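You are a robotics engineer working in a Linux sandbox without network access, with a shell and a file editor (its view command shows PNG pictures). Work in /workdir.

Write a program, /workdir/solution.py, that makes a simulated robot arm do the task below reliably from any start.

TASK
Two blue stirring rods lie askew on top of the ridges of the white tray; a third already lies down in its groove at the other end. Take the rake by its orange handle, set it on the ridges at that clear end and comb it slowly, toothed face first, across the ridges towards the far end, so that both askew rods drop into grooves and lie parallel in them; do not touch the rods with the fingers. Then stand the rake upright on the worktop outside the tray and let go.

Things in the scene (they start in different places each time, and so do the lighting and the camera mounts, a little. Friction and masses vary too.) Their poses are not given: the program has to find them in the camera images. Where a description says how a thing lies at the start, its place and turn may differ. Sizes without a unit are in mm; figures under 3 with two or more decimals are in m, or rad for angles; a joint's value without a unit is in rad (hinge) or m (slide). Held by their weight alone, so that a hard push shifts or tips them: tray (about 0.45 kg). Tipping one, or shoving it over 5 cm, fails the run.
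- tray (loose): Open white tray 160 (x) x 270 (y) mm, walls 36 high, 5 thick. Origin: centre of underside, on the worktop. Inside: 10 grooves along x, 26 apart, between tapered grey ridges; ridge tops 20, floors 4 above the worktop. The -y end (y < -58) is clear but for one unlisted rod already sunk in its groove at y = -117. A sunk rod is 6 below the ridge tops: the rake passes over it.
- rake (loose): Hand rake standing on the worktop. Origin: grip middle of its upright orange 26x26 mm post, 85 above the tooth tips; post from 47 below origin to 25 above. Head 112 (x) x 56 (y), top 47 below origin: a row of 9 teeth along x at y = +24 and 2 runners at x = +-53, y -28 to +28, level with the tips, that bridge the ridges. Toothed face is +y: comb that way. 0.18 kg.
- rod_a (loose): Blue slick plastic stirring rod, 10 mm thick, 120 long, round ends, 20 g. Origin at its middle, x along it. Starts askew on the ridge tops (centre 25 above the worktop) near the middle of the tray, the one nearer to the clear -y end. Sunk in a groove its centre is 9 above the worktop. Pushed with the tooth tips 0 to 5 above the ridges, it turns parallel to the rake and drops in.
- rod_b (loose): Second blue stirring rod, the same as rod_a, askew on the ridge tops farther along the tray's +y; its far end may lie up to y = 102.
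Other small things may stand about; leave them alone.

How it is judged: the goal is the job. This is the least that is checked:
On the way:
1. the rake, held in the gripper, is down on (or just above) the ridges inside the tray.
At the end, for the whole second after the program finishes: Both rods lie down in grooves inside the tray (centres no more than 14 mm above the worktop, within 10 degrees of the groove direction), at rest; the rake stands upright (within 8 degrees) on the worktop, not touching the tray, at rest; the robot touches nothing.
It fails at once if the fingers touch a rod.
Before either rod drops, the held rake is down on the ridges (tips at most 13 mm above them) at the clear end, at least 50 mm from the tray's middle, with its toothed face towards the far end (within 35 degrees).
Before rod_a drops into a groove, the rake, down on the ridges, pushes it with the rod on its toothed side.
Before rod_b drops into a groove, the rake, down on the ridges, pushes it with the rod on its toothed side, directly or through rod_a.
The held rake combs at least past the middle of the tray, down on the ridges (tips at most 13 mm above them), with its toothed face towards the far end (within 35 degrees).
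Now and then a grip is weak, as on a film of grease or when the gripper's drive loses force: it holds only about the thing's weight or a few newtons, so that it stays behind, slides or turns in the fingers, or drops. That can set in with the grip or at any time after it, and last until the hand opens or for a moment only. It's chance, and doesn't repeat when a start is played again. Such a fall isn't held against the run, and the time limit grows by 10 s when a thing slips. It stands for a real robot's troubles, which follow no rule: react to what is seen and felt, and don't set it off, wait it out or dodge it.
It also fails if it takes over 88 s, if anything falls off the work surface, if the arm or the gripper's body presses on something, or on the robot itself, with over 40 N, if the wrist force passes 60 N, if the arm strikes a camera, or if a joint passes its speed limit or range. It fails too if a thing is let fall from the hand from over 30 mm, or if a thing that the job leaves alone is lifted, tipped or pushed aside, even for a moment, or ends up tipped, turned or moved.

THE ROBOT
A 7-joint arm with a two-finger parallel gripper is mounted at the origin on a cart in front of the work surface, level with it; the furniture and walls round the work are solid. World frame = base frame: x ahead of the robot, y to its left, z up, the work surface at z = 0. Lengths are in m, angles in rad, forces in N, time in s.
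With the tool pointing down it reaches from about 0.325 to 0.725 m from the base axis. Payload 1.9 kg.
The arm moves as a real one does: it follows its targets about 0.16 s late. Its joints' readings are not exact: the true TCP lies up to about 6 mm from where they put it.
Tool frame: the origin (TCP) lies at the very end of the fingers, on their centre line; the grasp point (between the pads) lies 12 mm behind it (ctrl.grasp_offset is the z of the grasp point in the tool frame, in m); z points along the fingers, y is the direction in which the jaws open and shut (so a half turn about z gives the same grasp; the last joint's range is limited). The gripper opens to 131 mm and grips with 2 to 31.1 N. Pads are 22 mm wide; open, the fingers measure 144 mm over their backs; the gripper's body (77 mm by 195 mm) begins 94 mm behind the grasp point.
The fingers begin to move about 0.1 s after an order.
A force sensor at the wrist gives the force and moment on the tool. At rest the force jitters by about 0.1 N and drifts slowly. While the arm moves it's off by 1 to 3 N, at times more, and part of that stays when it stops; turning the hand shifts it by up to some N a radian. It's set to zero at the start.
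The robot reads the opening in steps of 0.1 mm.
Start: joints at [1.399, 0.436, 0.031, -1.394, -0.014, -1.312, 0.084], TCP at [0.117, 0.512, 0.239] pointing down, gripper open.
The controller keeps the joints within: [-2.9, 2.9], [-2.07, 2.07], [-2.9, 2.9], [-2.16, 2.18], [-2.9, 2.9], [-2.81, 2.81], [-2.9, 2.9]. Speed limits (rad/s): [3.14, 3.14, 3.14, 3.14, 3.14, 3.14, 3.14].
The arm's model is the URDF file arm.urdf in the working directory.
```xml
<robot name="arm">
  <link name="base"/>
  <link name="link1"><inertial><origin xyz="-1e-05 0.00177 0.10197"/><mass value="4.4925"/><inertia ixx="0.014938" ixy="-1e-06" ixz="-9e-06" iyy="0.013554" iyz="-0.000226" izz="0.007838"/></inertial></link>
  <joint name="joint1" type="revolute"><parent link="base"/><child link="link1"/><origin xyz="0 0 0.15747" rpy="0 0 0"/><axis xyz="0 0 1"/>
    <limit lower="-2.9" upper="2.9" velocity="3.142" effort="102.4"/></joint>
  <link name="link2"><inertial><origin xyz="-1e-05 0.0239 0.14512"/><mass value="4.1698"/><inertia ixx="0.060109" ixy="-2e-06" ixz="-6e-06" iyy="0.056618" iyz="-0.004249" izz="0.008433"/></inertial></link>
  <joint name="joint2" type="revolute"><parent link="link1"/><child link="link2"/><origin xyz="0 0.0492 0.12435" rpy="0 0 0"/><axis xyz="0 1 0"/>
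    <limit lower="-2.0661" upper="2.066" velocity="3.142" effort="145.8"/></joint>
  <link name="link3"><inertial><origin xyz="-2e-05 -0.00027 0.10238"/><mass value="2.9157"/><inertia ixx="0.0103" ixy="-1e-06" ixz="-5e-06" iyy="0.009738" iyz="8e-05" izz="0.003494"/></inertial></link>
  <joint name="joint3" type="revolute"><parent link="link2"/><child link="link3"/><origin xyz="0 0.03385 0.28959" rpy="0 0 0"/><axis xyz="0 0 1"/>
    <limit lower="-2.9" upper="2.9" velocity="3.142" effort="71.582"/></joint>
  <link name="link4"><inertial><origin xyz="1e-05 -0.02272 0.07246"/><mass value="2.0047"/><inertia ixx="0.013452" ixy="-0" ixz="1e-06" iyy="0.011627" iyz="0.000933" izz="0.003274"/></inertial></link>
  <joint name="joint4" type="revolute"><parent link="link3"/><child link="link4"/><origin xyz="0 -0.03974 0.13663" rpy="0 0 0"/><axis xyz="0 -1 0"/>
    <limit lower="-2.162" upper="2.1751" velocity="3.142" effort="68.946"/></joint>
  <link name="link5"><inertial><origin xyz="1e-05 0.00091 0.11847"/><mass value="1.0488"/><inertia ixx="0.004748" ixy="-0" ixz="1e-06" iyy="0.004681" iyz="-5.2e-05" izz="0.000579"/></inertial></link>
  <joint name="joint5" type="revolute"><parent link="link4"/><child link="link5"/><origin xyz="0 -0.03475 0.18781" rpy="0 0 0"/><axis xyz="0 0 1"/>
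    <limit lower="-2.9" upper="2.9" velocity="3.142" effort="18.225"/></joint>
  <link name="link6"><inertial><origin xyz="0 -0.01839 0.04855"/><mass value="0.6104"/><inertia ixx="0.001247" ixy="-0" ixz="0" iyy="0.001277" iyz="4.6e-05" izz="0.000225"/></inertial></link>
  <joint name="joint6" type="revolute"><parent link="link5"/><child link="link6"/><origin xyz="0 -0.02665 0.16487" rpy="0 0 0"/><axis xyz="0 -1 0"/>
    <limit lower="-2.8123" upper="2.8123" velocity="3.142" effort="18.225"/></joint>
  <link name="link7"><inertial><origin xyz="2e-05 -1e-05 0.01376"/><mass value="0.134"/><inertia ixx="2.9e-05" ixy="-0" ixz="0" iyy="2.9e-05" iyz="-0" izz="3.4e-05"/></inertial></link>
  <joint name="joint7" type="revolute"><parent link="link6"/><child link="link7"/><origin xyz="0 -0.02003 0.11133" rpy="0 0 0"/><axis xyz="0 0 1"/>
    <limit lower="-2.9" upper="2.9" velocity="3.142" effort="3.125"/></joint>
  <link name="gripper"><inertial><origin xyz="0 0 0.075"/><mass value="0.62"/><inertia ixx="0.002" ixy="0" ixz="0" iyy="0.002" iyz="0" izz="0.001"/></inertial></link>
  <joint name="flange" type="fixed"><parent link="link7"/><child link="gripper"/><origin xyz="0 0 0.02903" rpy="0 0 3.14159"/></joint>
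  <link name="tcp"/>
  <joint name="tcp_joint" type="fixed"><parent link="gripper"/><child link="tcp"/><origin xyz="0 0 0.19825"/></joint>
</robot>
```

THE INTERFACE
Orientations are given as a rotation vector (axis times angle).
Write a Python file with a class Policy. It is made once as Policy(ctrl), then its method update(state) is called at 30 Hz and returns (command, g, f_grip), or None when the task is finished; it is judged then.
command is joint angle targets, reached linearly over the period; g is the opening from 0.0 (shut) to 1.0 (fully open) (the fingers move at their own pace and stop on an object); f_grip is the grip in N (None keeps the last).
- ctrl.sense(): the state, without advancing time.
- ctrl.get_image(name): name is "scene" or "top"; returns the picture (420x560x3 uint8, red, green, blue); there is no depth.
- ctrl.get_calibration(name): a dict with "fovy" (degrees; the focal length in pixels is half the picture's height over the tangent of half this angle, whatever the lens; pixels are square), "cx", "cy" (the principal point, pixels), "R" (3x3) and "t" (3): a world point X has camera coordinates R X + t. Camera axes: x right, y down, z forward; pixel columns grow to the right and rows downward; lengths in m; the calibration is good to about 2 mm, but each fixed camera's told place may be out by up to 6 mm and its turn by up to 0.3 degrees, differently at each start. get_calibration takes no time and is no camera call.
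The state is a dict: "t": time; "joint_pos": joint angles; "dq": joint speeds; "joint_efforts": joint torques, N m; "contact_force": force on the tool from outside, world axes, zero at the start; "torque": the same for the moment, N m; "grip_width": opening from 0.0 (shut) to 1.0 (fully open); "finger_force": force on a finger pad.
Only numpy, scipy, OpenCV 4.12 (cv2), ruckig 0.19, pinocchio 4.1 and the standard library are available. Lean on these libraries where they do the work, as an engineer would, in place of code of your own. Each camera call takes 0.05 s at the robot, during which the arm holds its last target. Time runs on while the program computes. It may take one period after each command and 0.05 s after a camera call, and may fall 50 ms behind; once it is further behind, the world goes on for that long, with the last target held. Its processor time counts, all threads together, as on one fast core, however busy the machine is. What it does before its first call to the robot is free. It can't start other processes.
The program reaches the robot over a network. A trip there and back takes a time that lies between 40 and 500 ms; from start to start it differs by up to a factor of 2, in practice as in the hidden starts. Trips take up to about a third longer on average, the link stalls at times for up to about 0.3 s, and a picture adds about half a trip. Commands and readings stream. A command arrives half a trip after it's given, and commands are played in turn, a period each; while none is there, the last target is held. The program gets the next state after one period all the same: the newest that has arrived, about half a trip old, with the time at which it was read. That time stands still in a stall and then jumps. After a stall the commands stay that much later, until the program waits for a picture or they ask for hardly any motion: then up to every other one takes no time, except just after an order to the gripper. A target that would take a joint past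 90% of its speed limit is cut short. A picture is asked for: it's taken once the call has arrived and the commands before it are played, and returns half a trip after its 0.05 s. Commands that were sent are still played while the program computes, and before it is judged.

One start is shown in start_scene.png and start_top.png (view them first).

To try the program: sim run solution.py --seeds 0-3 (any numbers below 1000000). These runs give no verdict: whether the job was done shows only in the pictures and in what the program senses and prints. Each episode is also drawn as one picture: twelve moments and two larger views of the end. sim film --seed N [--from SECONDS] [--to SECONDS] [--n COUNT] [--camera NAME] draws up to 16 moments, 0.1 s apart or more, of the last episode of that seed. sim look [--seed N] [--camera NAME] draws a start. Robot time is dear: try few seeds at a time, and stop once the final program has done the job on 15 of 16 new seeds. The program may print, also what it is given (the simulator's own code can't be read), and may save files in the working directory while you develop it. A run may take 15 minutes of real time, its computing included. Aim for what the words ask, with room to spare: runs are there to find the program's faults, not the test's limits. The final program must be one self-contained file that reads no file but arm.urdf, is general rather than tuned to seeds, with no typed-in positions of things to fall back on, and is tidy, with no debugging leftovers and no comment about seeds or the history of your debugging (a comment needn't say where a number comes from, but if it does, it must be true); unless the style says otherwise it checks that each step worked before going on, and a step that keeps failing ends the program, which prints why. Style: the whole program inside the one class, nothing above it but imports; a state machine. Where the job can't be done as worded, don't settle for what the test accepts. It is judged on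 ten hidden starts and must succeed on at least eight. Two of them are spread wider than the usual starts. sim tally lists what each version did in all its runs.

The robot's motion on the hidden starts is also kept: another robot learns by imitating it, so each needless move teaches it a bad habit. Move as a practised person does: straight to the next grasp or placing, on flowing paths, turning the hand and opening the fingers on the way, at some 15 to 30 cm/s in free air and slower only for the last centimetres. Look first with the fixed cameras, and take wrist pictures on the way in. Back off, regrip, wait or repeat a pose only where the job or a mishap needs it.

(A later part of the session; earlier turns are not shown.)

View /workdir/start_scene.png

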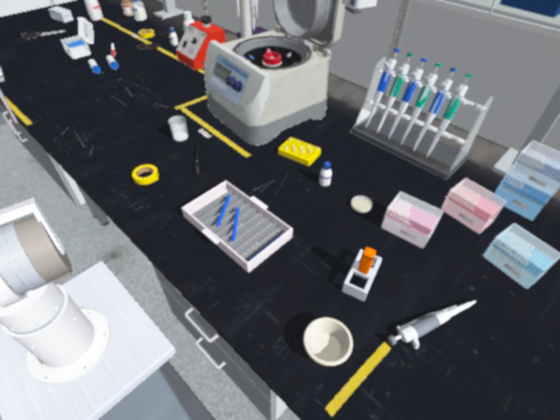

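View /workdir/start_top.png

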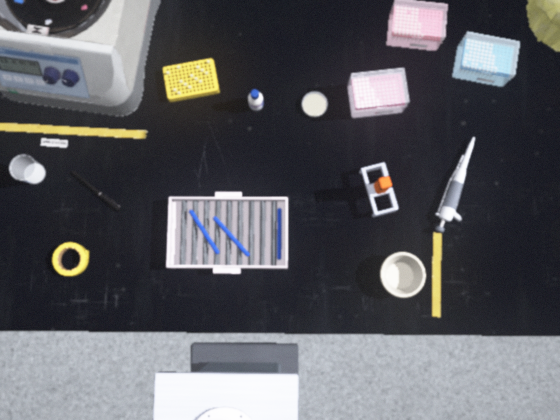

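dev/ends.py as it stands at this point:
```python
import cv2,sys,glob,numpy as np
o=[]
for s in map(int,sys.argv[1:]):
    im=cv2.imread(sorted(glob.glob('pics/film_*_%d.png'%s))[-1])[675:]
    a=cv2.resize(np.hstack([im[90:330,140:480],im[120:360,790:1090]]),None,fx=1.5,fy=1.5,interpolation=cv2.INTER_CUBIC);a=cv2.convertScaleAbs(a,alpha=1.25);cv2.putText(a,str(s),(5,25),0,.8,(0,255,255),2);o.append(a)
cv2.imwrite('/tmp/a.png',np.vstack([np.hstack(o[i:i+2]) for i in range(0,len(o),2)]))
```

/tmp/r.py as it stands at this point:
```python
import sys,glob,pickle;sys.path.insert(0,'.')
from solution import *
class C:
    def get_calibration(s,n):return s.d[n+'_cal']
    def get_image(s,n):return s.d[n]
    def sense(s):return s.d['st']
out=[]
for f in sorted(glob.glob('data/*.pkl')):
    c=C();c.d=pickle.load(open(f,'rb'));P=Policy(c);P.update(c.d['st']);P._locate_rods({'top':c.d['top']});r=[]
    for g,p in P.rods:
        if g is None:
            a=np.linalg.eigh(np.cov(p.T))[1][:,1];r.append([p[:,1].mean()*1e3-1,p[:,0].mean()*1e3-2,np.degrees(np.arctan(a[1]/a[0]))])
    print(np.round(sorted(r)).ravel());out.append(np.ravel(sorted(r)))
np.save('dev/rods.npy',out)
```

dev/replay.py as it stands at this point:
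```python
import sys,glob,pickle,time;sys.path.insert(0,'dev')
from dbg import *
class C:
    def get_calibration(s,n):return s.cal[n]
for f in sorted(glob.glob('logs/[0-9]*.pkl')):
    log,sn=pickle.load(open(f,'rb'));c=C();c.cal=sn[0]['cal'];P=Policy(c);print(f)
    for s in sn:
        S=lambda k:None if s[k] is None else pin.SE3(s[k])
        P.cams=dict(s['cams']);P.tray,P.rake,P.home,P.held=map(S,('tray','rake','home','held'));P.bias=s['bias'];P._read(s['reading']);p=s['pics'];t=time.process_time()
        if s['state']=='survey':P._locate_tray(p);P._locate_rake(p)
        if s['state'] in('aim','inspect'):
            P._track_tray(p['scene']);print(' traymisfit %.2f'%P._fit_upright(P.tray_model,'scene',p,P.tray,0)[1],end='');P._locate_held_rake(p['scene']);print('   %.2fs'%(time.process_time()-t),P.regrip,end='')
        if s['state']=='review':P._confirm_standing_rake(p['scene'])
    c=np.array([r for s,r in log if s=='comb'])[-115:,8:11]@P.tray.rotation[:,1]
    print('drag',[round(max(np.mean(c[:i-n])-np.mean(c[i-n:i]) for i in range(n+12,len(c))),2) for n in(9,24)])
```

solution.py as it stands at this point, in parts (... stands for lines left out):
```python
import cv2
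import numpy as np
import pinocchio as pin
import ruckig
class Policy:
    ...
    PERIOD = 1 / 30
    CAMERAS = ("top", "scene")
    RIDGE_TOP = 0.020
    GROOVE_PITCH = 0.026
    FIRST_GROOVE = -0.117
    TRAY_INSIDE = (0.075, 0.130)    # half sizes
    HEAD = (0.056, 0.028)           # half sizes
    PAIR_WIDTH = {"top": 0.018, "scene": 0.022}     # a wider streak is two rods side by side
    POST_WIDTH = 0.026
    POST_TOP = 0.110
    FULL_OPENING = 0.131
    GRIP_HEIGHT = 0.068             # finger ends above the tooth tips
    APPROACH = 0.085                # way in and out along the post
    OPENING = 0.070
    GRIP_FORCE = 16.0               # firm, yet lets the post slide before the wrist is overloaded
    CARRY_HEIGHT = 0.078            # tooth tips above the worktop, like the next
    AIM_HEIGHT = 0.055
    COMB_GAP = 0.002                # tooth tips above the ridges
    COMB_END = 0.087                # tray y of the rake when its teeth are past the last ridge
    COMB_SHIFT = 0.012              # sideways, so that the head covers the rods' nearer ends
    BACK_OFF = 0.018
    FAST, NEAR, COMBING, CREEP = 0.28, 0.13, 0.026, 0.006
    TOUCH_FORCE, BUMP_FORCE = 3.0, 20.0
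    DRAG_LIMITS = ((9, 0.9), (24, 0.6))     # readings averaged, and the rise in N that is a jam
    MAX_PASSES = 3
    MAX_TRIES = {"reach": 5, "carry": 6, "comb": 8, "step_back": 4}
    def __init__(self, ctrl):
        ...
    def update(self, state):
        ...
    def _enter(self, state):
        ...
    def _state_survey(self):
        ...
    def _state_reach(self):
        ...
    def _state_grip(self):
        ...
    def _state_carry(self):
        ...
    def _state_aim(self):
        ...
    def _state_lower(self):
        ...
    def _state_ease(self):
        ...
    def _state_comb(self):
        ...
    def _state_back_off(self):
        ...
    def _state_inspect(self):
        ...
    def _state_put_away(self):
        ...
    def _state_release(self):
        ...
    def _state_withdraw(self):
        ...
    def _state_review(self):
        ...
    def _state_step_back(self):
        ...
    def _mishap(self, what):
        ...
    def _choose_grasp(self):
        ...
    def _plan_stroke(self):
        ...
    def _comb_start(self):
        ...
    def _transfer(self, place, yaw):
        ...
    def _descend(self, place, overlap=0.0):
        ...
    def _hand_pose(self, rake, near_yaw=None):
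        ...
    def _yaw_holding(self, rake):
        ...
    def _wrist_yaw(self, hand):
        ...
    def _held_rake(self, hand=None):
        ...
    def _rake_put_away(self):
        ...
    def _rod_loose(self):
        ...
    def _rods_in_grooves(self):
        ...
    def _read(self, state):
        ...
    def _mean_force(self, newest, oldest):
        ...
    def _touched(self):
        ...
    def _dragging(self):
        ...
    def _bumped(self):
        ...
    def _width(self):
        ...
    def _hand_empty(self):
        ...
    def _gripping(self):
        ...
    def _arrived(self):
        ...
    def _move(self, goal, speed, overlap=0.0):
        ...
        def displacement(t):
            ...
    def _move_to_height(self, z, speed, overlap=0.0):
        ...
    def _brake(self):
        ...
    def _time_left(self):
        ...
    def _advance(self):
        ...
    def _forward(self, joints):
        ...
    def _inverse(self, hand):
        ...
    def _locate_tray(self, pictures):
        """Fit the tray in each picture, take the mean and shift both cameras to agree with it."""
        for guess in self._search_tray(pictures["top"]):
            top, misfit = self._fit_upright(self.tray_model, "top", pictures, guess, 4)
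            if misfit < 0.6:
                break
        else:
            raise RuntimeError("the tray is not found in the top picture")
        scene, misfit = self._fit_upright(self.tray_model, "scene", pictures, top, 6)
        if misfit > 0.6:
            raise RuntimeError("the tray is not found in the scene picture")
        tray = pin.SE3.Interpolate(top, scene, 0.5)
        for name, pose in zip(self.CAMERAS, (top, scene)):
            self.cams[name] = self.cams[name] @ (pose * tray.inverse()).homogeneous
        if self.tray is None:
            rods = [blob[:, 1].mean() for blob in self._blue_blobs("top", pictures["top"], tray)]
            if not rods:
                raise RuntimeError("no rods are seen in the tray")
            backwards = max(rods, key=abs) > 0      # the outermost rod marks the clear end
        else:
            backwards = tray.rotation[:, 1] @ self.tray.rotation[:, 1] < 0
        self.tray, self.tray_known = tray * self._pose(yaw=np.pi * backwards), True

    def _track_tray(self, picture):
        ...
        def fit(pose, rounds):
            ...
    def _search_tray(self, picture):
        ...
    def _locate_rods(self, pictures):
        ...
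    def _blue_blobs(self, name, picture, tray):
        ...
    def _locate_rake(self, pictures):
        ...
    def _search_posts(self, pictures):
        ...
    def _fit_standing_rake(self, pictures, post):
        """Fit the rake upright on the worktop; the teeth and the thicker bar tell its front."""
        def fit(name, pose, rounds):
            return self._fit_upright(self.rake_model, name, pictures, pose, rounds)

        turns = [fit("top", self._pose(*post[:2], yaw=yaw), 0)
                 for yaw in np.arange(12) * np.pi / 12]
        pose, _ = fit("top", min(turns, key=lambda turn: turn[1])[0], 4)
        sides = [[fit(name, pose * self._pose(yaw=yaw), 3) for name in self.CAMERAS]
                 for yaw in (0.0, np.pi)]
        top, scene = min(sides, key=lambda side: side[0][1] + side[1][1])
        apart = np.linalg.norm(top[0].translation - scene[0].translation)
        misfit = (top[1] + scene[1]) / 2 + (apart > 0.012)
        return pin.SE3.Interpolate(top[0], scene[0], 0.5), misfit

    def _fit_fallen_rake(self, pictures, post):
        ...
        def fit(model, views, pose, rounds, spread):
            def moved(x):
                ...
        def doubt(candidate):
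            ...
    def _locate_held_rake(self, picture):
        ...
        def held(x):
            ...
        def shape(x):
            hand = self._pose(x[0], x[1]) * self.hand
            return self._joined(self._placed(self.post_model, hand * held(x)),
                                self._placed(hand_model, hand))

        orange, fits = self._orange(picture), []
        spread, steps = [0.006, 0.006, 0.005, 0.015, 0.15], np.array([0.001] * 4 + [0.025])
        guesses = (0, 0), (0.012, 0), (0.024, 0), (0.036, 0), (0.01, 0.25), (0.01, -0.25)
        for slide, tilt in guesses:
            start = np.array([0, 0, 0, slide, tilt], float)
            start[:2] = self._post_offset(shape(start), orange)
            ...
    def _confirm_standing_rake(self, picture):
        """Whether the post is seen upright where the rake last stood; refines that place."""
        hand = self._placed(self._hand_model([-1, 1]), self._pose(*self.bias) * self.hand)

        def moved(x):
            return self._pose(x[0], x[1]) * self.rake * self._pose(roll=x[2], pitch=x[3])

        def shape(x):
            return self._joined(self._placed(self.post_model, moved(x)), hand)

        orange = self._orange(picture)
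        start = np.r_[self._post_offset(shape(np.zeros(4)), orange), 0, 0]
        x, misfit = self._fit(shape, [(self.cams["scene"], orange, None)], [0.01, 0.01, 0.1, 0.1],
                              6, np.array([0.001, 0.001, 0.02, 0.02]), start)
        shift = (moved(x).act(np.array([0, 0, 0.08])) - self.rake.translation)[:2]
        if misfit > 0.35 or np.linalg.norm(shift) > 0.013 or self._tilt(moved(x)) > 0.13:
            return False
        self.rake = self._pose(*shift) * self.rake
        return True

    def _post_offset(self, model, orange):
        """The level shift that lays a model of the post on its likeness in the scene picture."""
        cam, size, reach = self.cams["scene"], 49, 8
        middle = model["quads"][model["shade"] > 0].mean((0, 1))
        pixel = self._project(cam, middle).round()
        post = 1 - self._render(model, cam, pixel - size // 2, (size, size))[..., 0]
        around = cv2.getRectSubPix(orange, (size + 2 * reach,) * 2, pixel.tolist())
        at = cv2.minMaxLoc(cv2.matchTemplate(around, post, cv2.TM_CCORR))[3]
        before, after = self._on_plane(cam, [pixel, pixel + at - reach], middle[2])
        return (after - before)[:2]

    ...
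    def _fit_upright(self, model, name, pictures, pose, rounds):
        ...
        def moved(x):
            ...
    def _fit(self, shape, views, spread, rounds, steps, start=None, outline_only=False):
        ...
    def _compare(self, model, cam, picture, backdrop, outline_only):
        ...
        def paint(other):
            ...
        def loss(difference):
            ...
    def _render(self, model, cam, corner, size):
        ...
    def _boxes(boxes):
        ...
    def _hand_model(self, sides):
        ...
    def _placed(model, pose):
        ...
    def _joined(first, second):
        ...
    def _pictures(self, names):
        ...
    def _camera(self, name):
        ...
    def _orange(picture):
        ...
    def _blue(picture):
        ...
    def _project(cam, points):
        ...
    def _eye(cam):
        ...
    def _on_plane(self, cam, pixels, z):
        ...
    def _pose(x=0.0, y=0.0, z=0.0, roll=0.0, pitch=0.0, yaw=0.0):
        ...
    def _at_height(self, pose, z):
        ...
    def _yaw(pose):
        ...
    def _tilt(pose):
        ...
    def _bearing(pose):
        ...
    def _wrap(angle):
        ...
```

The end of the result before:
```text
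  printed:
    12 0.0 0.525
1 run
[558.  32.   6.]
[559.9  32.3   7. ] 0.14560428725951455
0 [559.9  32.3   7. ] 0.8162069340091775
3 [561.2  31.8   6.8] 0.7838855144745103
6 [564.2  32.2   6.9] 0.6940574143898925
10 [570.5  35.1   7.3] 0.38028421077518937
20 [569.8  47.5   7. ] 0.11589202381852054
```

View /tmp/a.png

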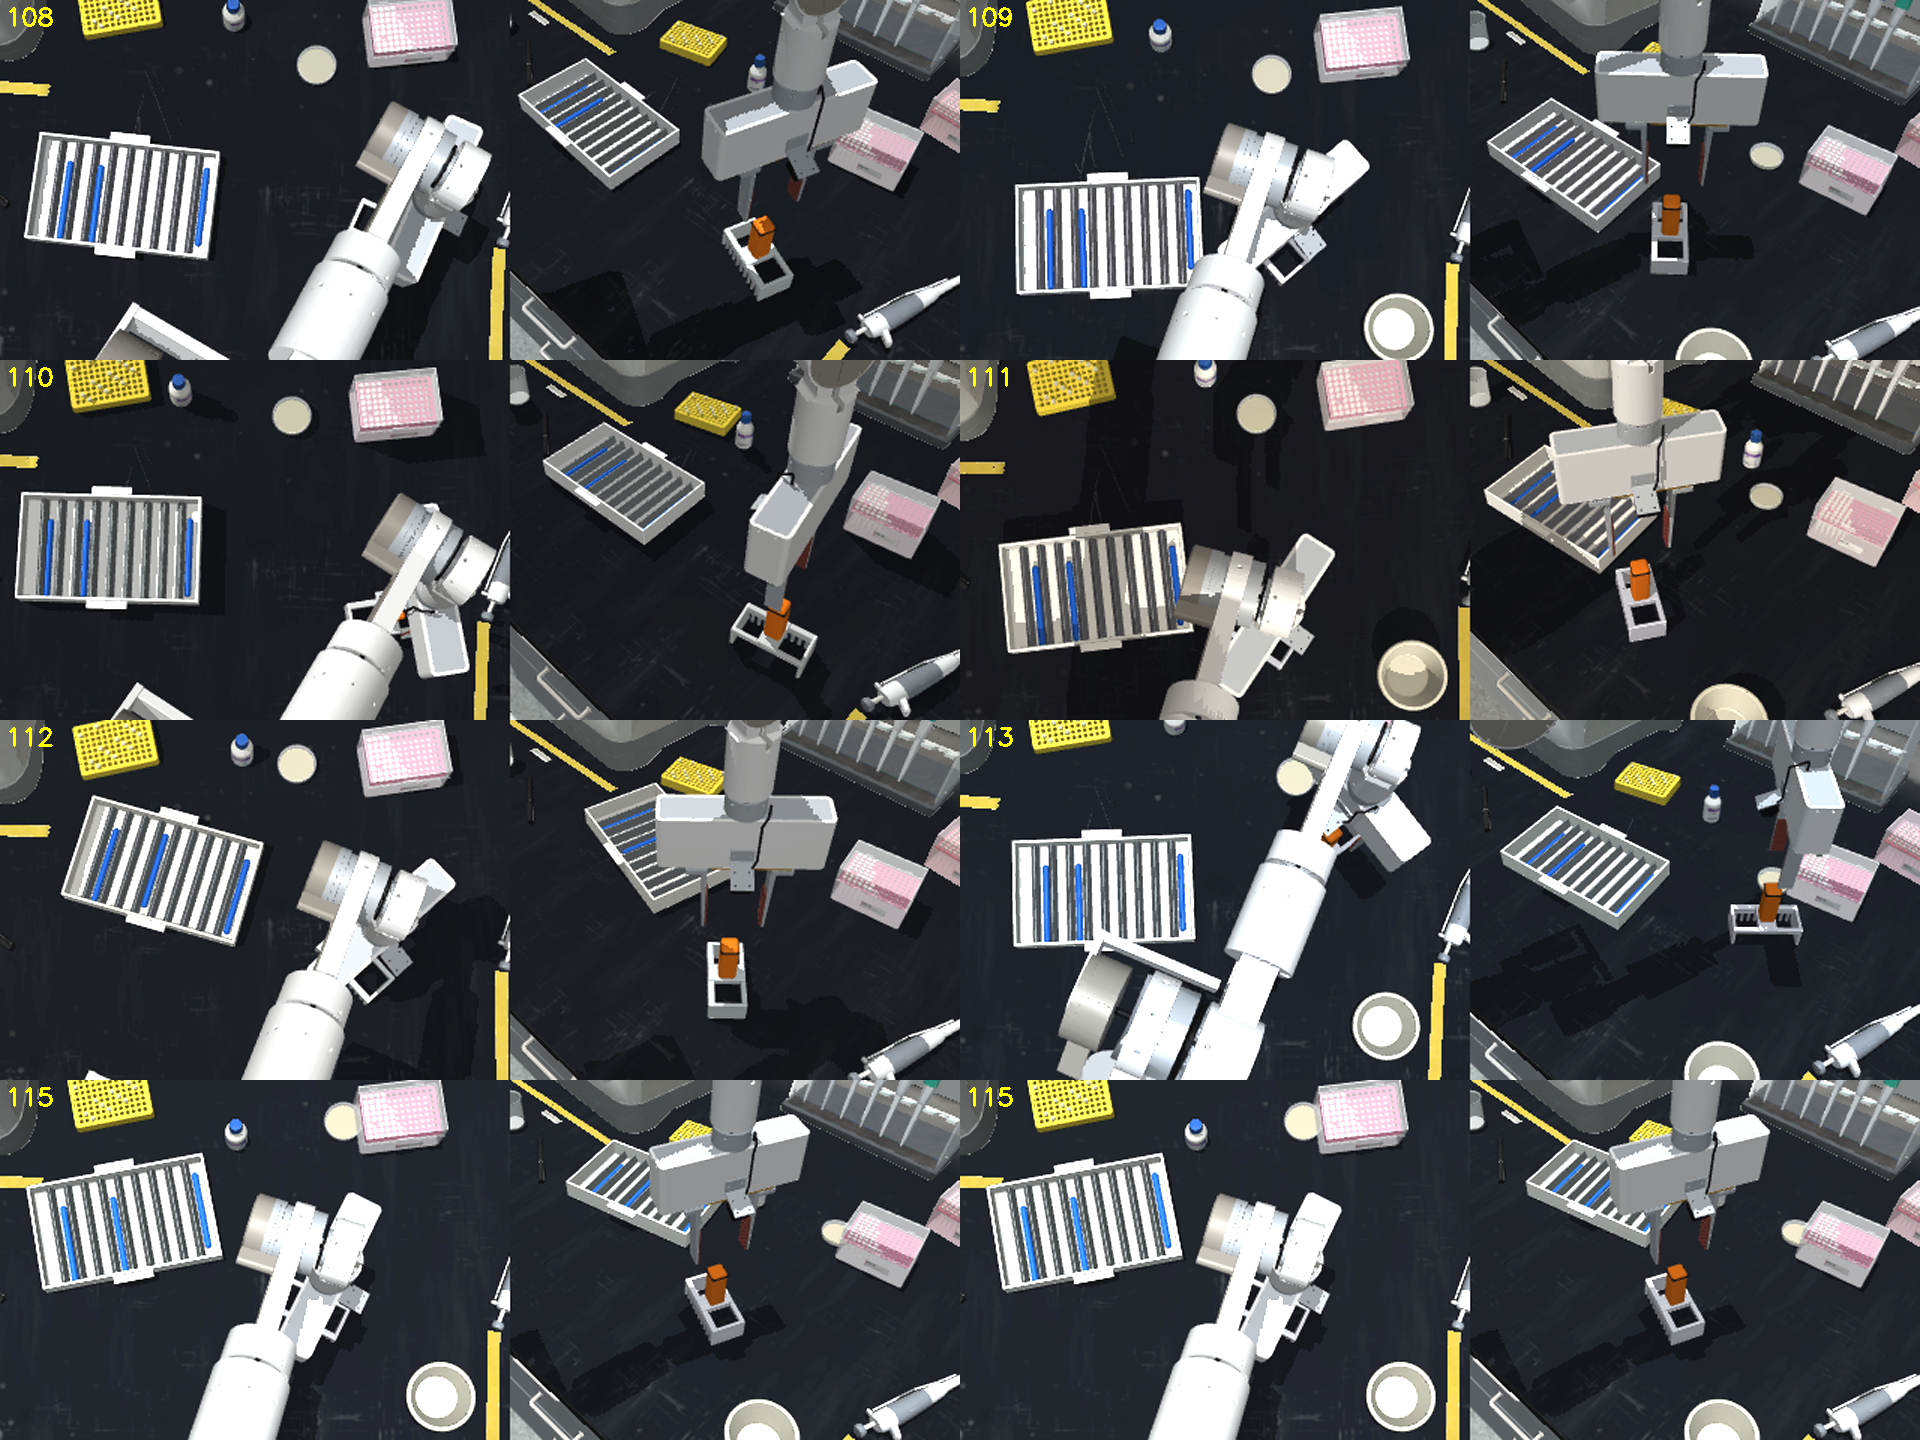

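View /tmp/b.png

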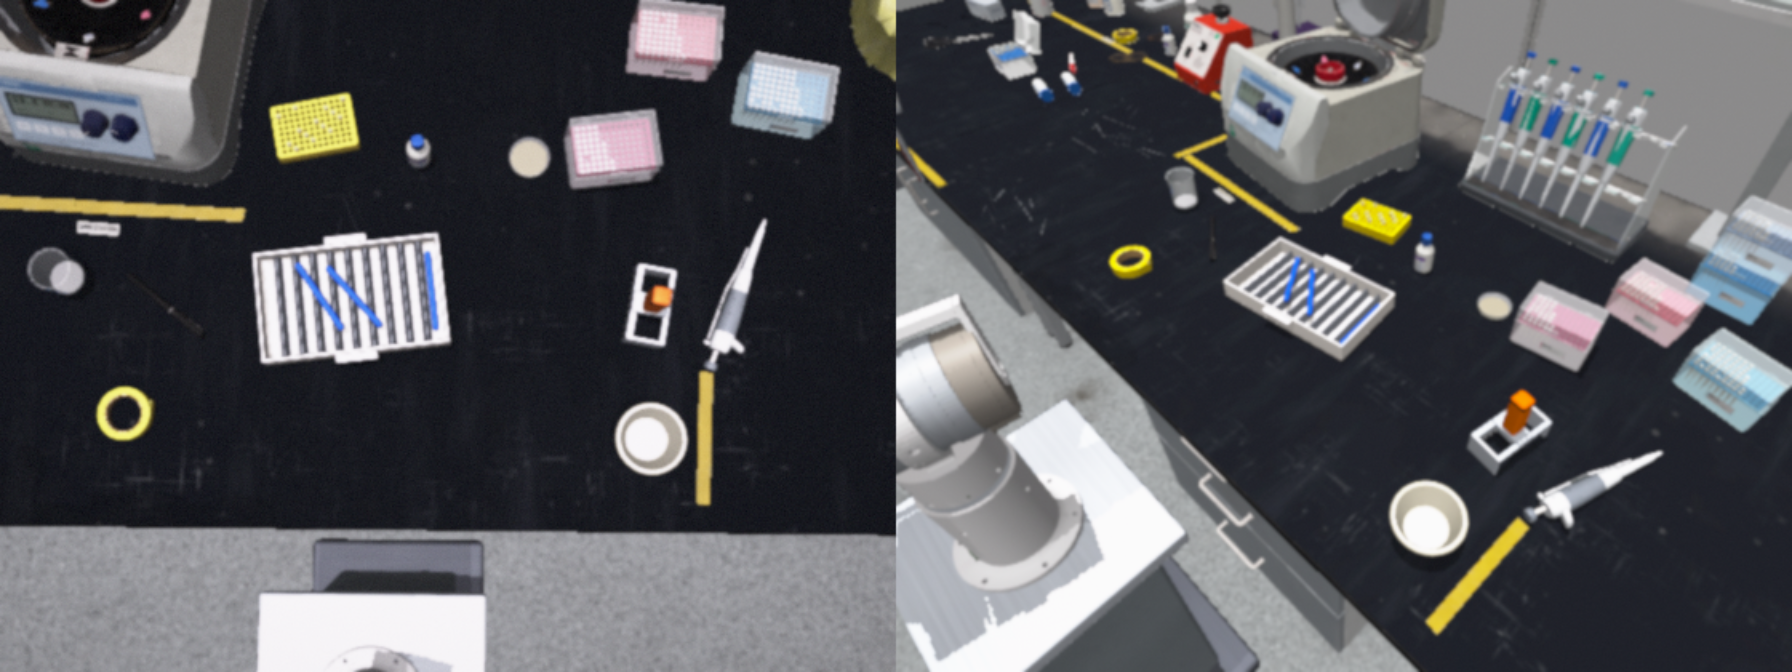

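```bash
cd /workdir; python3 - <<'E'
s=open('solution.py').read()
def rep(a,b,n=1):
    global s
    assert s.count(a)==n,(s.count(a),a)
    s=s.replace(a,b)
rep('''        scene, misfit = self._fit_upright(self.tray_model, "scene", pictures, top, 6)
''','''        pale = np.minimum(pictures["scene"].min(2), 90).astype(np.float32)
        shift = self._offset(self._placed(self.tray_model, top), pale, size=181, reach=12)
        scene, misfit = self._fit_upright(self.tray_model, "scene", pictures,
                                          self._pose(*shift) * top, 6)
''')
i=s.index("    def _post_offset");j=s.index("        before, after")
s=s[:i]+'''    def _offset(self, model, likeness, size=49, reach=8):
        """The level shift that lays a model's silhouette on the most of a scene likeness map.

        `size` pixels must hold the silhouette, which is moved by up to `reach` pixels.
        """
        cam = self.cams["scene"]
        middle = model["quads"][model["shade"] > 0].mean((0, 1))
        pixel = self._project(cam, middle).round()
        silhouette = 1 - self._render(model, cam, pixel - size // 2, (size, size))[..., 0]
        around = cv2.getRectSubPix(likeness, (size + 2 * reach,) * 2, pixel.tolist())
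        at = cv2.minMaxLoc(cv2.matchTemplate(around, silhouette, cv2.TM_CCORR))[3]
'''+s[j:]
rep("self._post_offset(","self._offset(",2)
rep('''        sides = [[fit(name, pose * self._pose(yaw=yaw), 3) for name in self.CAMERAS]
                 for yaw in (0.0, np.pi)]
''','''        shift = self._offset(self._placed(self.post_model, pose), self._orange(pictures["scene"]))
        poses = {"top": pose, "scene": self._pose(*shift) * pose}
        sides = [[fit(name, poses[name] * self._pose(yaw=yaw), 3) for name in self.CAMERAS]
                 for yaw in (0.0, np.pi)]
''')
open('solution.py','w').write(s)
E
awk 'length>100{print FILENAME": "FNR}' solution.py
cat > dev/calerr.py <<'E'
import sys,glob,pickle;sys.path.insert(0,'.')
from solution import *
from multiprocessing import Pool
class C:
    def get_calibration(s,n):return s.cal[n]
    def get_image(s,n):return np.clip(s.p[n]*s.g,0,255).astype(np.uint8)
    def sense(s):return s.st
D=[]
for f in sorted(glob.glob('data/*.pkl')):
    d=pickle.load(open(f,'rb'));D.append((f,{n:d[n+'_cal'] for n in('top','scene')},d,d['st']))
for f in sorted(glob.glob('logs/[0-9]*.pkl')):
    sn=pickle.load(open(f,'rb'))[1][0];D.append((f,sn['cal'],sn['pics'],sn['reading']))
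class P2(Policy):
    def _fit(s,*a,**k):
        r=super()._fit(*a,**k);s.m=r[1];return r
    def _locate_tray(s,p):super()._locate_tray(p);s.tm=s.m
def t(i):
    f,cal,p,st=D[i];g=np.random.default_rng(i);o=[];u=lambda:(lambda v:v/np.linalg.norm(v))(g.normal(size=3))
    for k in range(7):
        c=C();c.p,c.st,c.cal,c.g=p,st,{},(g.uniform(.7,1.3) if k else 1.)
        for n,a in cal.items():
            R=pin.exp3(u()*.0052*(k>0))@a['R'];c.cal[n]=dict(a,R=R,t=-R@(-a['R'].T@a['t']+u()*.006*(k>0)))
        P=P2(c)
        if P.update(st) is None:o.append('FAIL');continue
        v=P.tray.actInv(P.rake)
        if not k:v0=v
        e=v0.actInv(v);o.append('%.2f/%.1f/%.1f'%(P.tm,np.linalg.norm(e.translation)*1e3,abs(P._yaw(e))*57))
    return f,*o
with Pool(4) as p:
    for r in p.map(t,range(len(D))):print(*r)
E
OMP_NUM_THREADS=1 python3 dev/calerr.py
```

```text
data/000.pkl 0.10/0.0/0.0 0.15/0.8/0.1 0.12/0.6/0.1 0.18/0.5/0.1 0.11/1.2/0.1 0.10/0.5/0.1 0.22/1.3/0.2
data/001.pkl 0.11/0.0/0.0 0.12/0.7/0.0 0.16/0.7/0.1 0.10/0.9/0.1 0.09/0.8/0.1 0.12/0.9/0.2 0.12/1.2/0.1
data/002.pkl 0.10/0.0/0.0 0.09/0.3/0.1 0.18/0.8/0.1 0.12/0.8/0.0 0.08/0.8/0.1 0.11/1.2/0.0 0.12/0.3/0.1
data/003.pkl 0.15/0.0/0.0 0.14/1.1/0.1 0.16/2.1/0.0 0.15/0.7/0.0 0.18/1.2/0.1 0.21/2.9/0.3 0.17/1.0/0.1
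data/004.pkl 0.07/0.0/0.0 0.17/1.2/0.0 0.09/0.3/0.0 0.09/0.3/0.1 0.09/0.7/0.0 0.14/0.5/0.1 0.08/0.5/0.0
data/005.pkl 0.10/0.0/0.0 0.11/0.7/0.1 0.18/0.8/0.2 0.11/1.7/0.1 0.19/0.6/0.1 0.12/0.7/0.1 0.14/0.9/0.0
data/006.pkl 0.16/0.0/0.0 0.29/2.1/0.2 0.27/1.2/0.1 0.16/0.6/0.0 0.24/3.3/0.7 0.17/1.3/0.3 0.20/1.7/0.3
data/007.pkl 0.09/0.0/0.0 0.11/0.3/0.0 0.18/1.2/0.0 0.16/2.3/0.0 0.11/2.1/0.0 0.12/1.0/0.1 0.13/0.4/0.0
data/008.pkl 0.12/0.0/0.0 0.14/0.4/0.1 0.11/0.8/0.1 0.13/0.9/0.1 0.10/1.0/0.0 0.22/2.1/0.1 0.09/1.8/0.1
data/009.pkl 0.07/0.0/0.0 0.10/1.6/0.0 0.20/2.5/0.0 0.06/1.1/0.1 0.09/0.7/0.0 0.08/0.5/0.2 0.10/1.2/0.1
data/010.pkl 0.07/0.0/0.0 0.08/0.9/0.1 0.09/1.4/0.0 0.16/1.8/0.1 0.11/0.5/0.0 0.12/0.4/0.0 0.09/0.3/0.1
data/011.pkl 0.12/0.0/0.0 0.11/1.5/0.0 0.28/2.1/0.1 0.28/1.6/0.0 0.22/1.7/0.0 0.17/0.7/0.0 0.17/0.8/0.1
data/012.pkl 0.12/0.0/0.0 0.09/2.3/0.2 0.12/1.3/0.1 0.07/1.0/0.2 0.09/1.5/0.2 0.15/1.3/0.1 0.08/1.8/0.1
logs/421_77.pkl 0.13/0.0/0.0 0.10/0.8/0.0 0.13/0.1/0.1 0.14/0.3/0.1 0.13/0.3/0.0 0.12/0.6/0.0 0.18/0.4/0.0
logs/453_-7.pkl 0.11/0.0/0.0 0.09/0.7/0.1 0.07/1.7/0.0 0.19/0.4/0.0 0.08/0.4/0.1 0.07/2.5/0.0 0.11/0.6/0.0
logs/467_22.pkl 0.09/0.0/0.0 0.14/1.7/0.0 0.13/0.7/0.0 0.13/0.9/0.1 0.14/0.4/0.0 0.12/0.9/0.0 0.12/1.0/0.1
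logs/479_8.pkl 0.16/0.0/0.0 0.18/0.8/0.1 0.10/1.3/0.1 0.18/0.3/0.1 0.14/0.9/0.1 0.10/1.1/0.1 0.14/1.0/0.1
logs/494_84.pkl 0.10/0.0/0.0 0.16/1.3/0.2 0.14/0.3/0.1 0.11/0.5/0.0 0.17/1.2/0.2 0.16/1.3/0.1 0.10/0.2/0.1
logs/495_36.pkl 0.07/0.0/0.0 0.13/0.2/0.0 0.12/1.2/0.1 0.07/0.6/0.1 0.12/0.8/0.1 0.17/1.1/0.1 0.13/1.0/0.1
logs/502_112.pkl 0.11/0.0/0.0 0.10/0.5/0.0 0.11/1.2/0.1 0.15/0.4/0.1 0.20/1.0/0.0 0.08/0.3/0.0 0.29/2.7/0.0
logs/511_13.pkl 0.07/0.0/0.0 0.09/0.7/0.0 0.11/1.0/0.0 0.11/0.3/0.1 0.08/0.5/0.1 0.09/0.4/0.0 0.09/0.5/0.1
logs/540_36.pkl 0.07/0.0/0.0 0.16/1.4/0.1 0.08/0.6/0.2 0.11/1.4/0.3 0.15/1.8/0.1 0.16/1.4/0.0 0.08/1.1/0.1
logs/554_15.pkl 0.10/0.0/0.0 0.10/0.4/0.1 0.12/0.9/0.0 0.09/0.1/0.0 0.16/0.5/0.0 0.11/0.5/0.1 0.16/0.2/0.0
logs/557_24.pkl 0.11/0.0/0.0 0.05/2.4/0.1 0.11/1.3/0.1 0.11/0.3/0.1 0.07/1.3/0.0 0.15/0.6/0.2 0.07/2.0/0.0
logs/559_8.pkl 0.12/0.0/0.0 0.08/0.8/0.1 0.11/1.2/0.0 0.09/0.6/0.0 0.15/0.5/0.1 0.24/2.3/0.1 0.16/2.1/0.1
logs/607_53.pkl 0.11/0.0/0.0 0.11/1.9/0.0 0.16/1.3/0.1 0.10/0.9/0.0 0.21/1.5/0.1 0.09/0.9/0.1 0.12/2.2/0.2
logs/610_89.pkl 0.21/0.0/0.0 0.32/1.1/0.1 0.30/2.1/0.1 0.27/1.1/0.1 0.27/0.7/0.0 0.23/1.7/0.1 0.16/0.8/0.1
logs/626_44.pkl 0.12/0.0/0.0 0.25/1.6/0.1 0.11/0.6/0.1 0.10/0.4/0.1 0.09/0.8/0.1 0.15/0.2/0.0 0.12/0.7/0.0
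logs/648_96.pkl 0.15/0.0/0.0 0.21/2.0/0.1 0.21/1.7/0.0 0.23/2.4/0.0 0.18/1.5/0.1 0.17/0.6/0.0 0.16/1.3/0.0
logs/653_37.pkl 0.16/0.0/0.0 0.21/1.1/0.5 0.22/1.7/0.3 0.15/0.4/0.3 0.20/1.4/0.5 0.17/0.4/0.3 0.19/0.5/0.1
```

```bash
cd /workdir; sim run solution.py --seeds 114 | grep -v drawn; sim run solution.py --seeds 200-207 | grep -v -e drawn -e printed; python3 dev/ends.py 200 201 202 203 204 205 206 207
```

View /tmp/a.png

```text
seed 114: ran (26.37 s, 0.63 s of it while the program computed)
  peaks (forces smoothed over 0.04 s; joint_speed as a share of its limit): {'wrist_N': 8.97, 'joint_speed': 0.28}
  printed:
    Done: the rods lie in grooves and the rake stands on the worktop.
1 run
seed 200: ran (26.07 s, 0.67 s of it while the program computed)
  peaks (forces smoothed over 0.04 s; joint_speed as a share of its limit): {'wrist_N': 9.28, 'joint_speed': 0.4}
    Done: the rods lie in grooves and the rake stands on the worktop.
seed 201: ran (27.35 s, 0.57 s of it while the program computed)
  peaks (forces smoothed over 0.04 s; joint_speed as a share of its limit): {'wrist_N': 14.71, 'joint_speed': 0.2}
    Done: the rods lie in grooves and the rake stands on the worktop.
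seed 202: ran (26.52 s, 0.65 s of it while the program computed)
  peaks (forces smoothed over 0.04 s; joint_speed as a share of its limit): {'wrist_N': 9.43, 'joint_speed': 0.48}
    Done: the rods lie in grooves and the rake stands on the worktop.
seed 203: ran (26.42 s, 0.72 s of it while the program computed)
  peaks (forces smoothed over 0.04 s; joint_speed as a share of its limit): {'wrist_N': 8.45, 'joint_speed': 0.4}
    Done: the rods lie in grooves and the rake stands on the worktop.
seed 204: ran (24.8 s, 0.56 s of it while the program computed)
  peaks (forces smoothed over 0.04 s; joint_speed as a share of its limit): {'wrist_N': 9.87, 'joint_speed': 0.55}
    Done: the rods lie in grooves and the rake stands on the worktop.
seed 205: ran (27.54 s, 0.73 s of it while the program computed)
  peaks (forces smoothed over 0.04 s; joint_speed as a share of its limit): {'wrist_N': 19.19, 'joint_speed': 0.55}
    Done: the rods lie in grooves and the rake stands on the worktop.
seed 206: ran (26.18 s, 0.65 s of it while the program computed)
  peaks (forces smoothed over 0.04 s; joint_speed as a share of its limit): {'wrist_N': 10.38, 'joint_speed': 0.22}
    Done: the rods lie in grooves and the rake stands on the worktop.
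seed 207: ran (23.82 s, 0.53 s of it while the program computed)
  peaks (forces smoothed over 0.04 s; joint_speed as a share of its limit): {'wrist_N': 9.68, 'joint_speed': 0.59}
    Done: the rods lie in grooves and the rake stands on the worktop.
8 run
```

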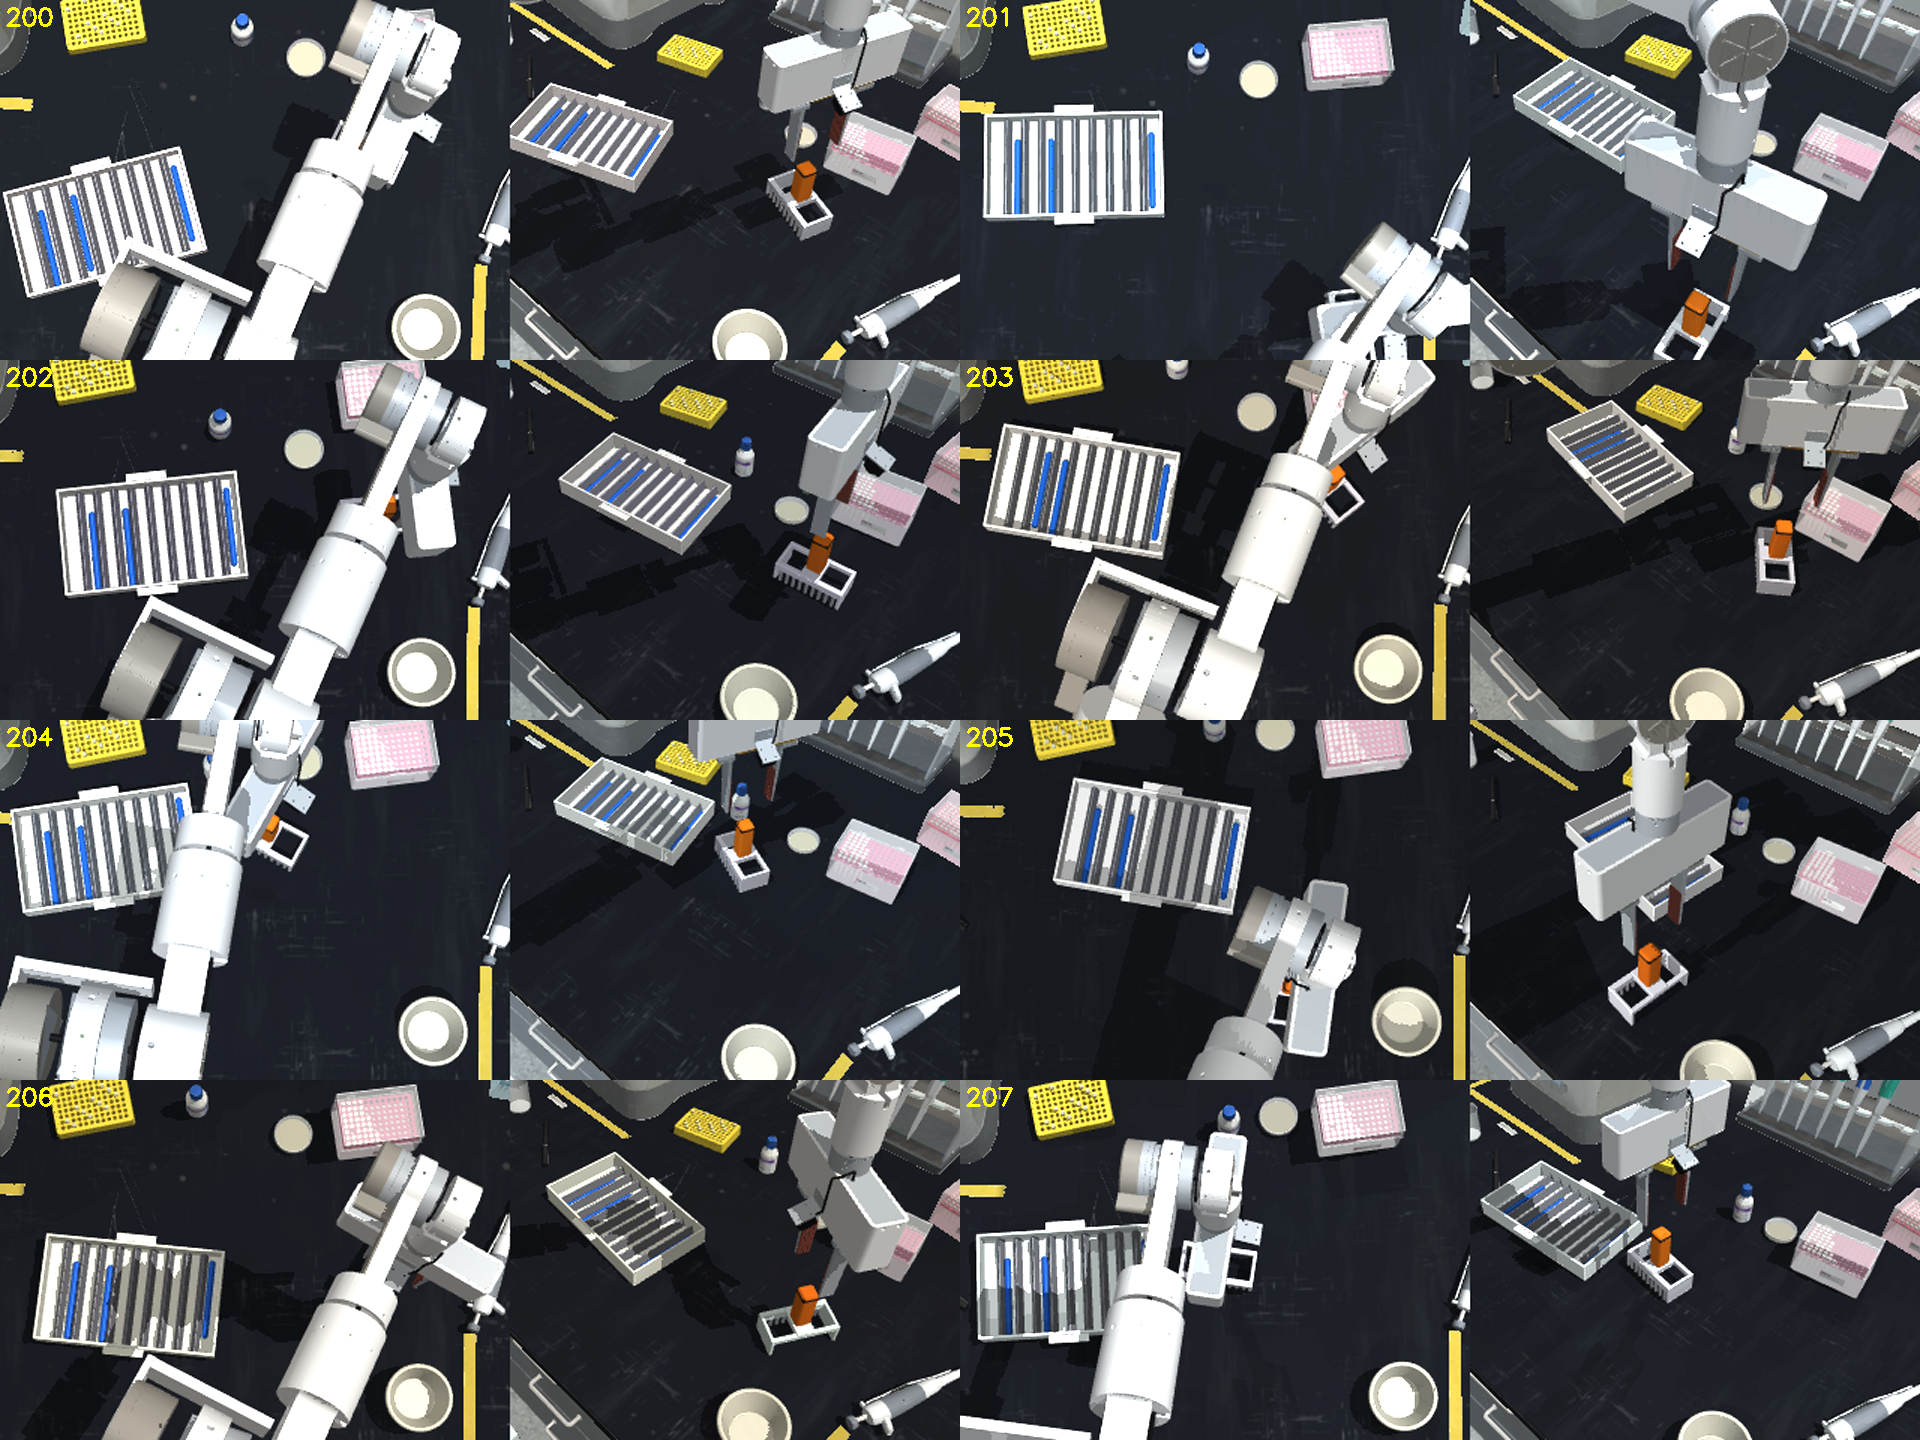

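```bash
cd /workdir; sim run solution.py --seeds 208-215 | grep -v -e drawn -e printed; python3 dev/ends.py 208 209 210 211 212 213 214 215; sim tally | tail -30
```

View /tmp/a.png

```text
seed 208: ran (25.88 s, 0.57 s of it while the program computed)
  peaks (forces smoothed over 0.04 s; joint_speed as a share of its limit): {'wrist_N': 9.05, 'joint_speed': 0.53}
    Done: the rods lie in grooves and the rake stands on the worktop.
seed 209: ran (24.86 s, 0.62 s of it while the program computed)
  peaks (forces smoothed over 0.04 s; joint_speed as a share of its limit): {'wrist_N': 10.57, 'joint_speed': 0.38}
    Done: the rods lie in grooves and the rake stands on the worktop.
seed 210: ran (26.18 s, 0.65 s of it while the program computed)
  peaks (forces smoothed over 0.04 s; joint_speed as a share of its limit): {'wrist_N': 9.88, 'joint_speed': 0.4}
    Done: the rods lie in grooves and the rake stands on the worktop.
seed 211: ran (29.73 s, 0.66 s of it while the program computed)
  peaks (forces smoothed over 0.04 s; joint_speed as a share of its limit): {'wrist_N': 10.97, 'joint_speed': 0.51}
    Recovering: the rake slipped or caught on the way to the tray.
    Done: the rods lie in grooves and the rake stands on the worktop.
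seed 212: ran (25.63 s, 0.78 s of it while the program computed)
  peaks (forces smoothed over 0.04 s; joint_speed as a share of its limit): {'wrist_N': 11.92, 'joint_speed': 0.44}
    Done: the rods lie in grooves and the rake stands on the worktop.
seed 213: ran (24.54 s, 0.63 s of it while the program computed)
  peaks (forces smoothed over 0.04 s; joint_speed as a share of its limit): {'wrist_N': 12.51, 'joint_speed': 0.22}
    Done: the rods lie in grooves and the rake stands on the worktop.
seed 214: ran (24.29 s, 0.68 s of it while the program computed)
  peaks (forces smoothed over 0.04 s; joint_speed as a share of its limit): {'wrist_N': 9.62, 'joint_speed': 0.59}
    Done: the rods lie in grooves and the rake stands on the worktop.
seed 215: ran (26.99 s, 0.65 s of it while the program computed)
  peaks (forces smoothed over 0.04 s; joint_speed as a share of its limit): {'wrist_N': 10.07, 'joint_speed': 0.55}
    Done: the rods lie in grooves and the rake stands on the worktop.
8 run
version 1, cap.py: 13 runs, on seeds 0-11,114; peak wrist force 0 N, highest fall 0 mm, largest shift of a thing to be left alone 0 mm
version 2, dev/v0.py: 2 runs, on seeds 0,3; peak wrist force 62 N, highest fall 3 mm, largest shift of a thing to be left alone 0 mm
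version 3, dev/dbg.py: 4 runs, on seeds 1-4; peak wrist force 14 N, highest fall 4 mm, largest shift of a thing to be left alone 0 mm
version 4, dev/dbg.py: 4 runs, on seeds 5-8; peak wrist force 12 N, highest fall 30 mm, largest shift of a thing to be left alone 49 mm
version 5, dev/dbg.py: 4 runs, on seeds 5,9-11; peak wrist force 10 N, highest fall 48 mm, largest shift of a thing to be left alone 15 mm
version 6, dev/dbg.py: 4 runs, on seeds 20-23; peak wrist force 35 N, highest fall 5 mm, largest shift of a thing to be left alone 0 mm
version 7, dev/dbg.py: 4 runs, on seeds 9,22,24-25; peak wrist force 14 N, highest fall 7 mm, largest shift of a thing to be left alone 0 mm
version 8, solution.py: 16 runs, on seeds 100-115; peak wrist force 15 N, highest fall 4 mm, largest shift of a thing to be left alone 0 mm
version 9, solution.py as it stands: 17 runs, on seeds 114,200-215; peak wrist force 19 N, highest fall 5 mm, largest shift of a thing to be left alone 0 mm
```

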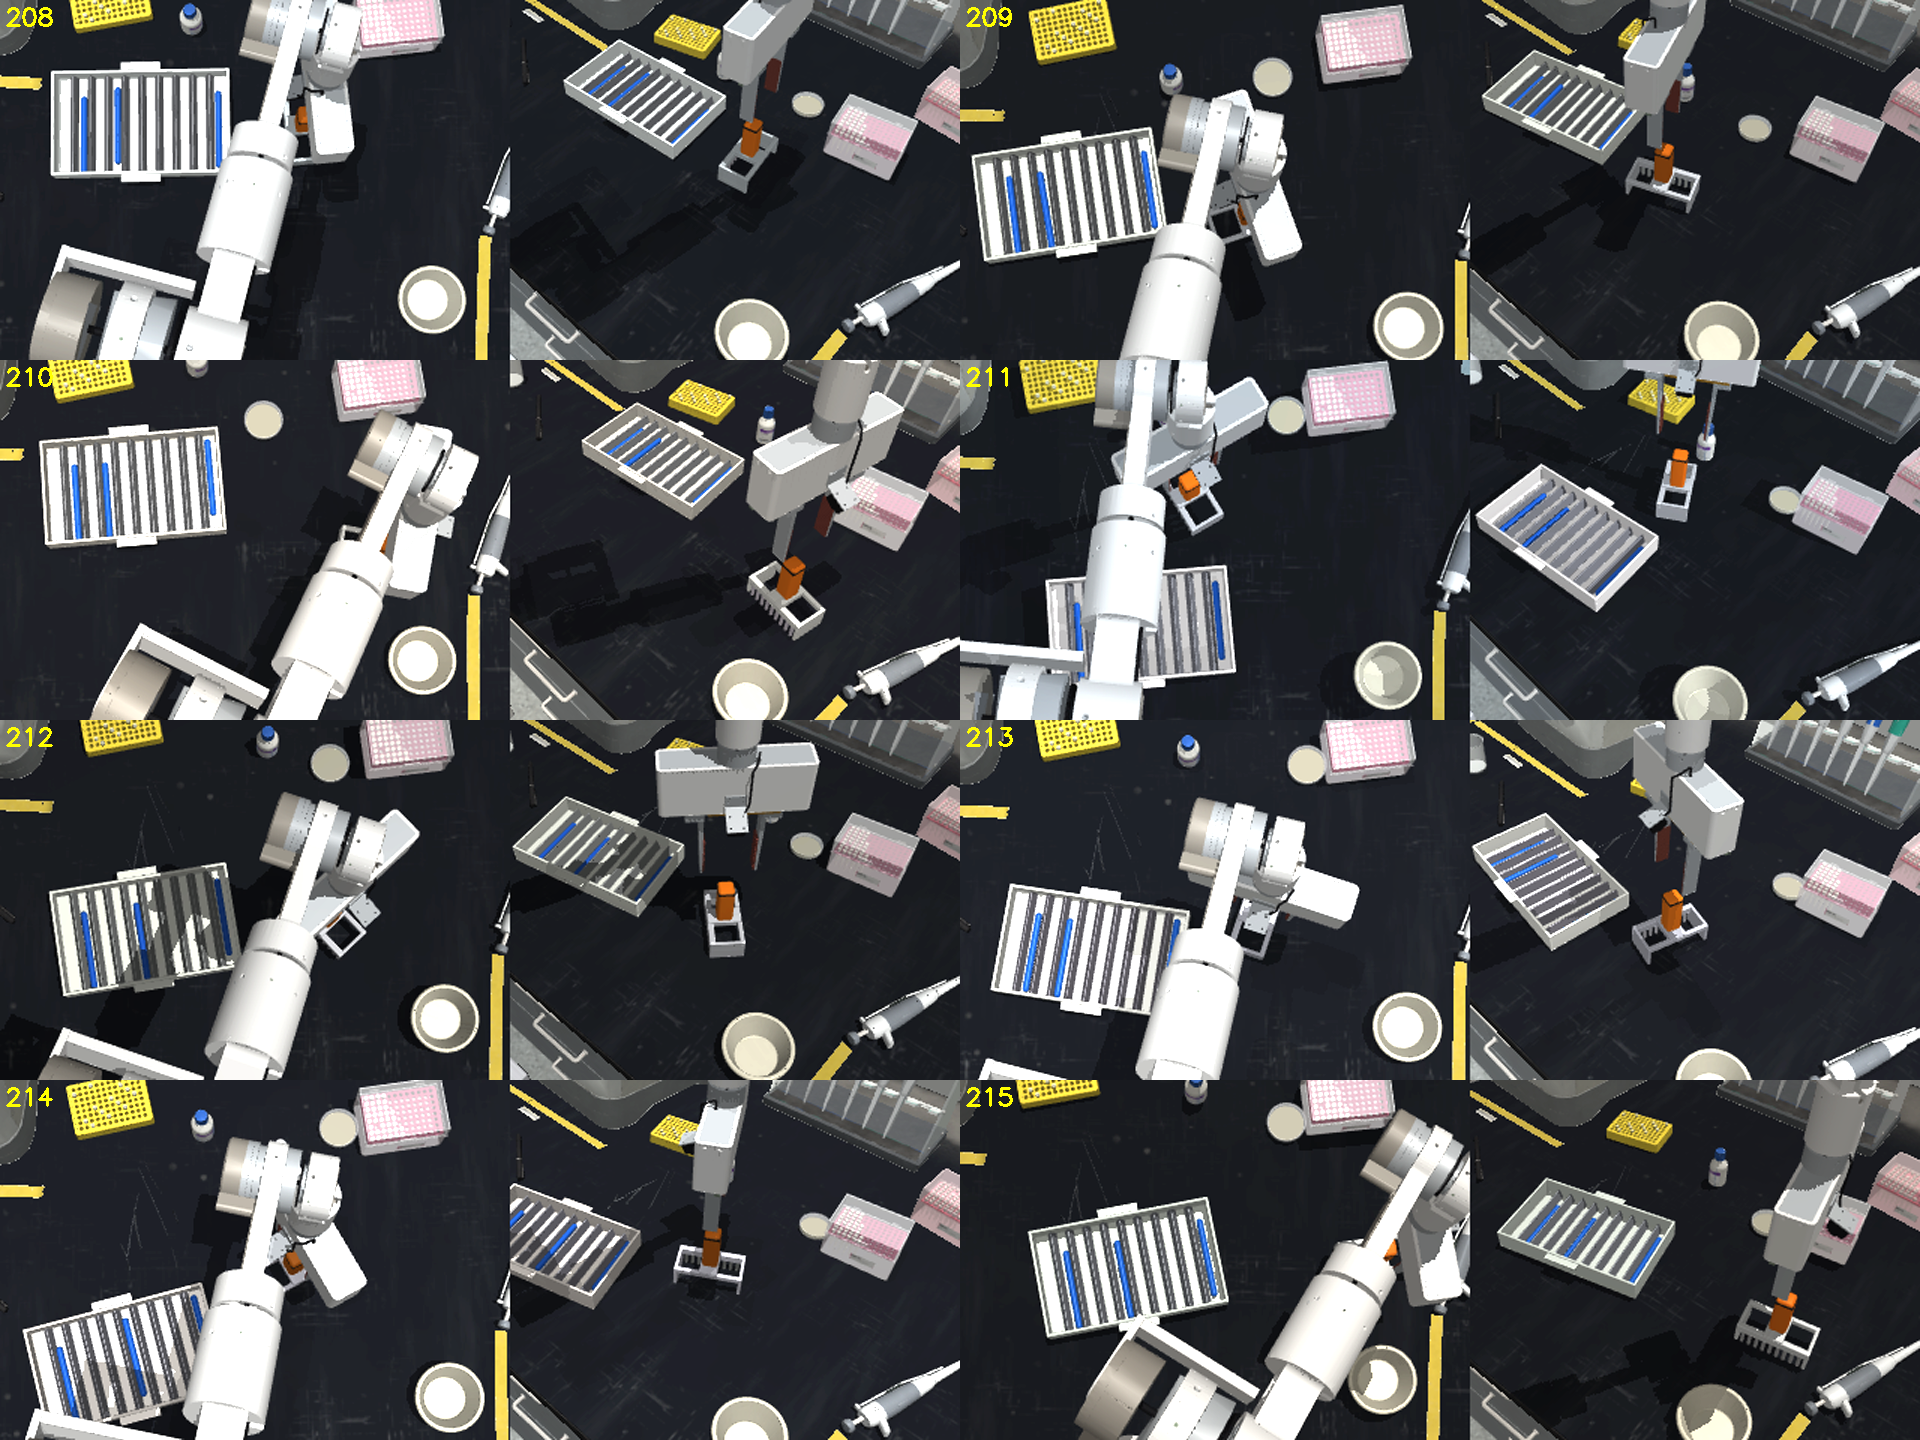

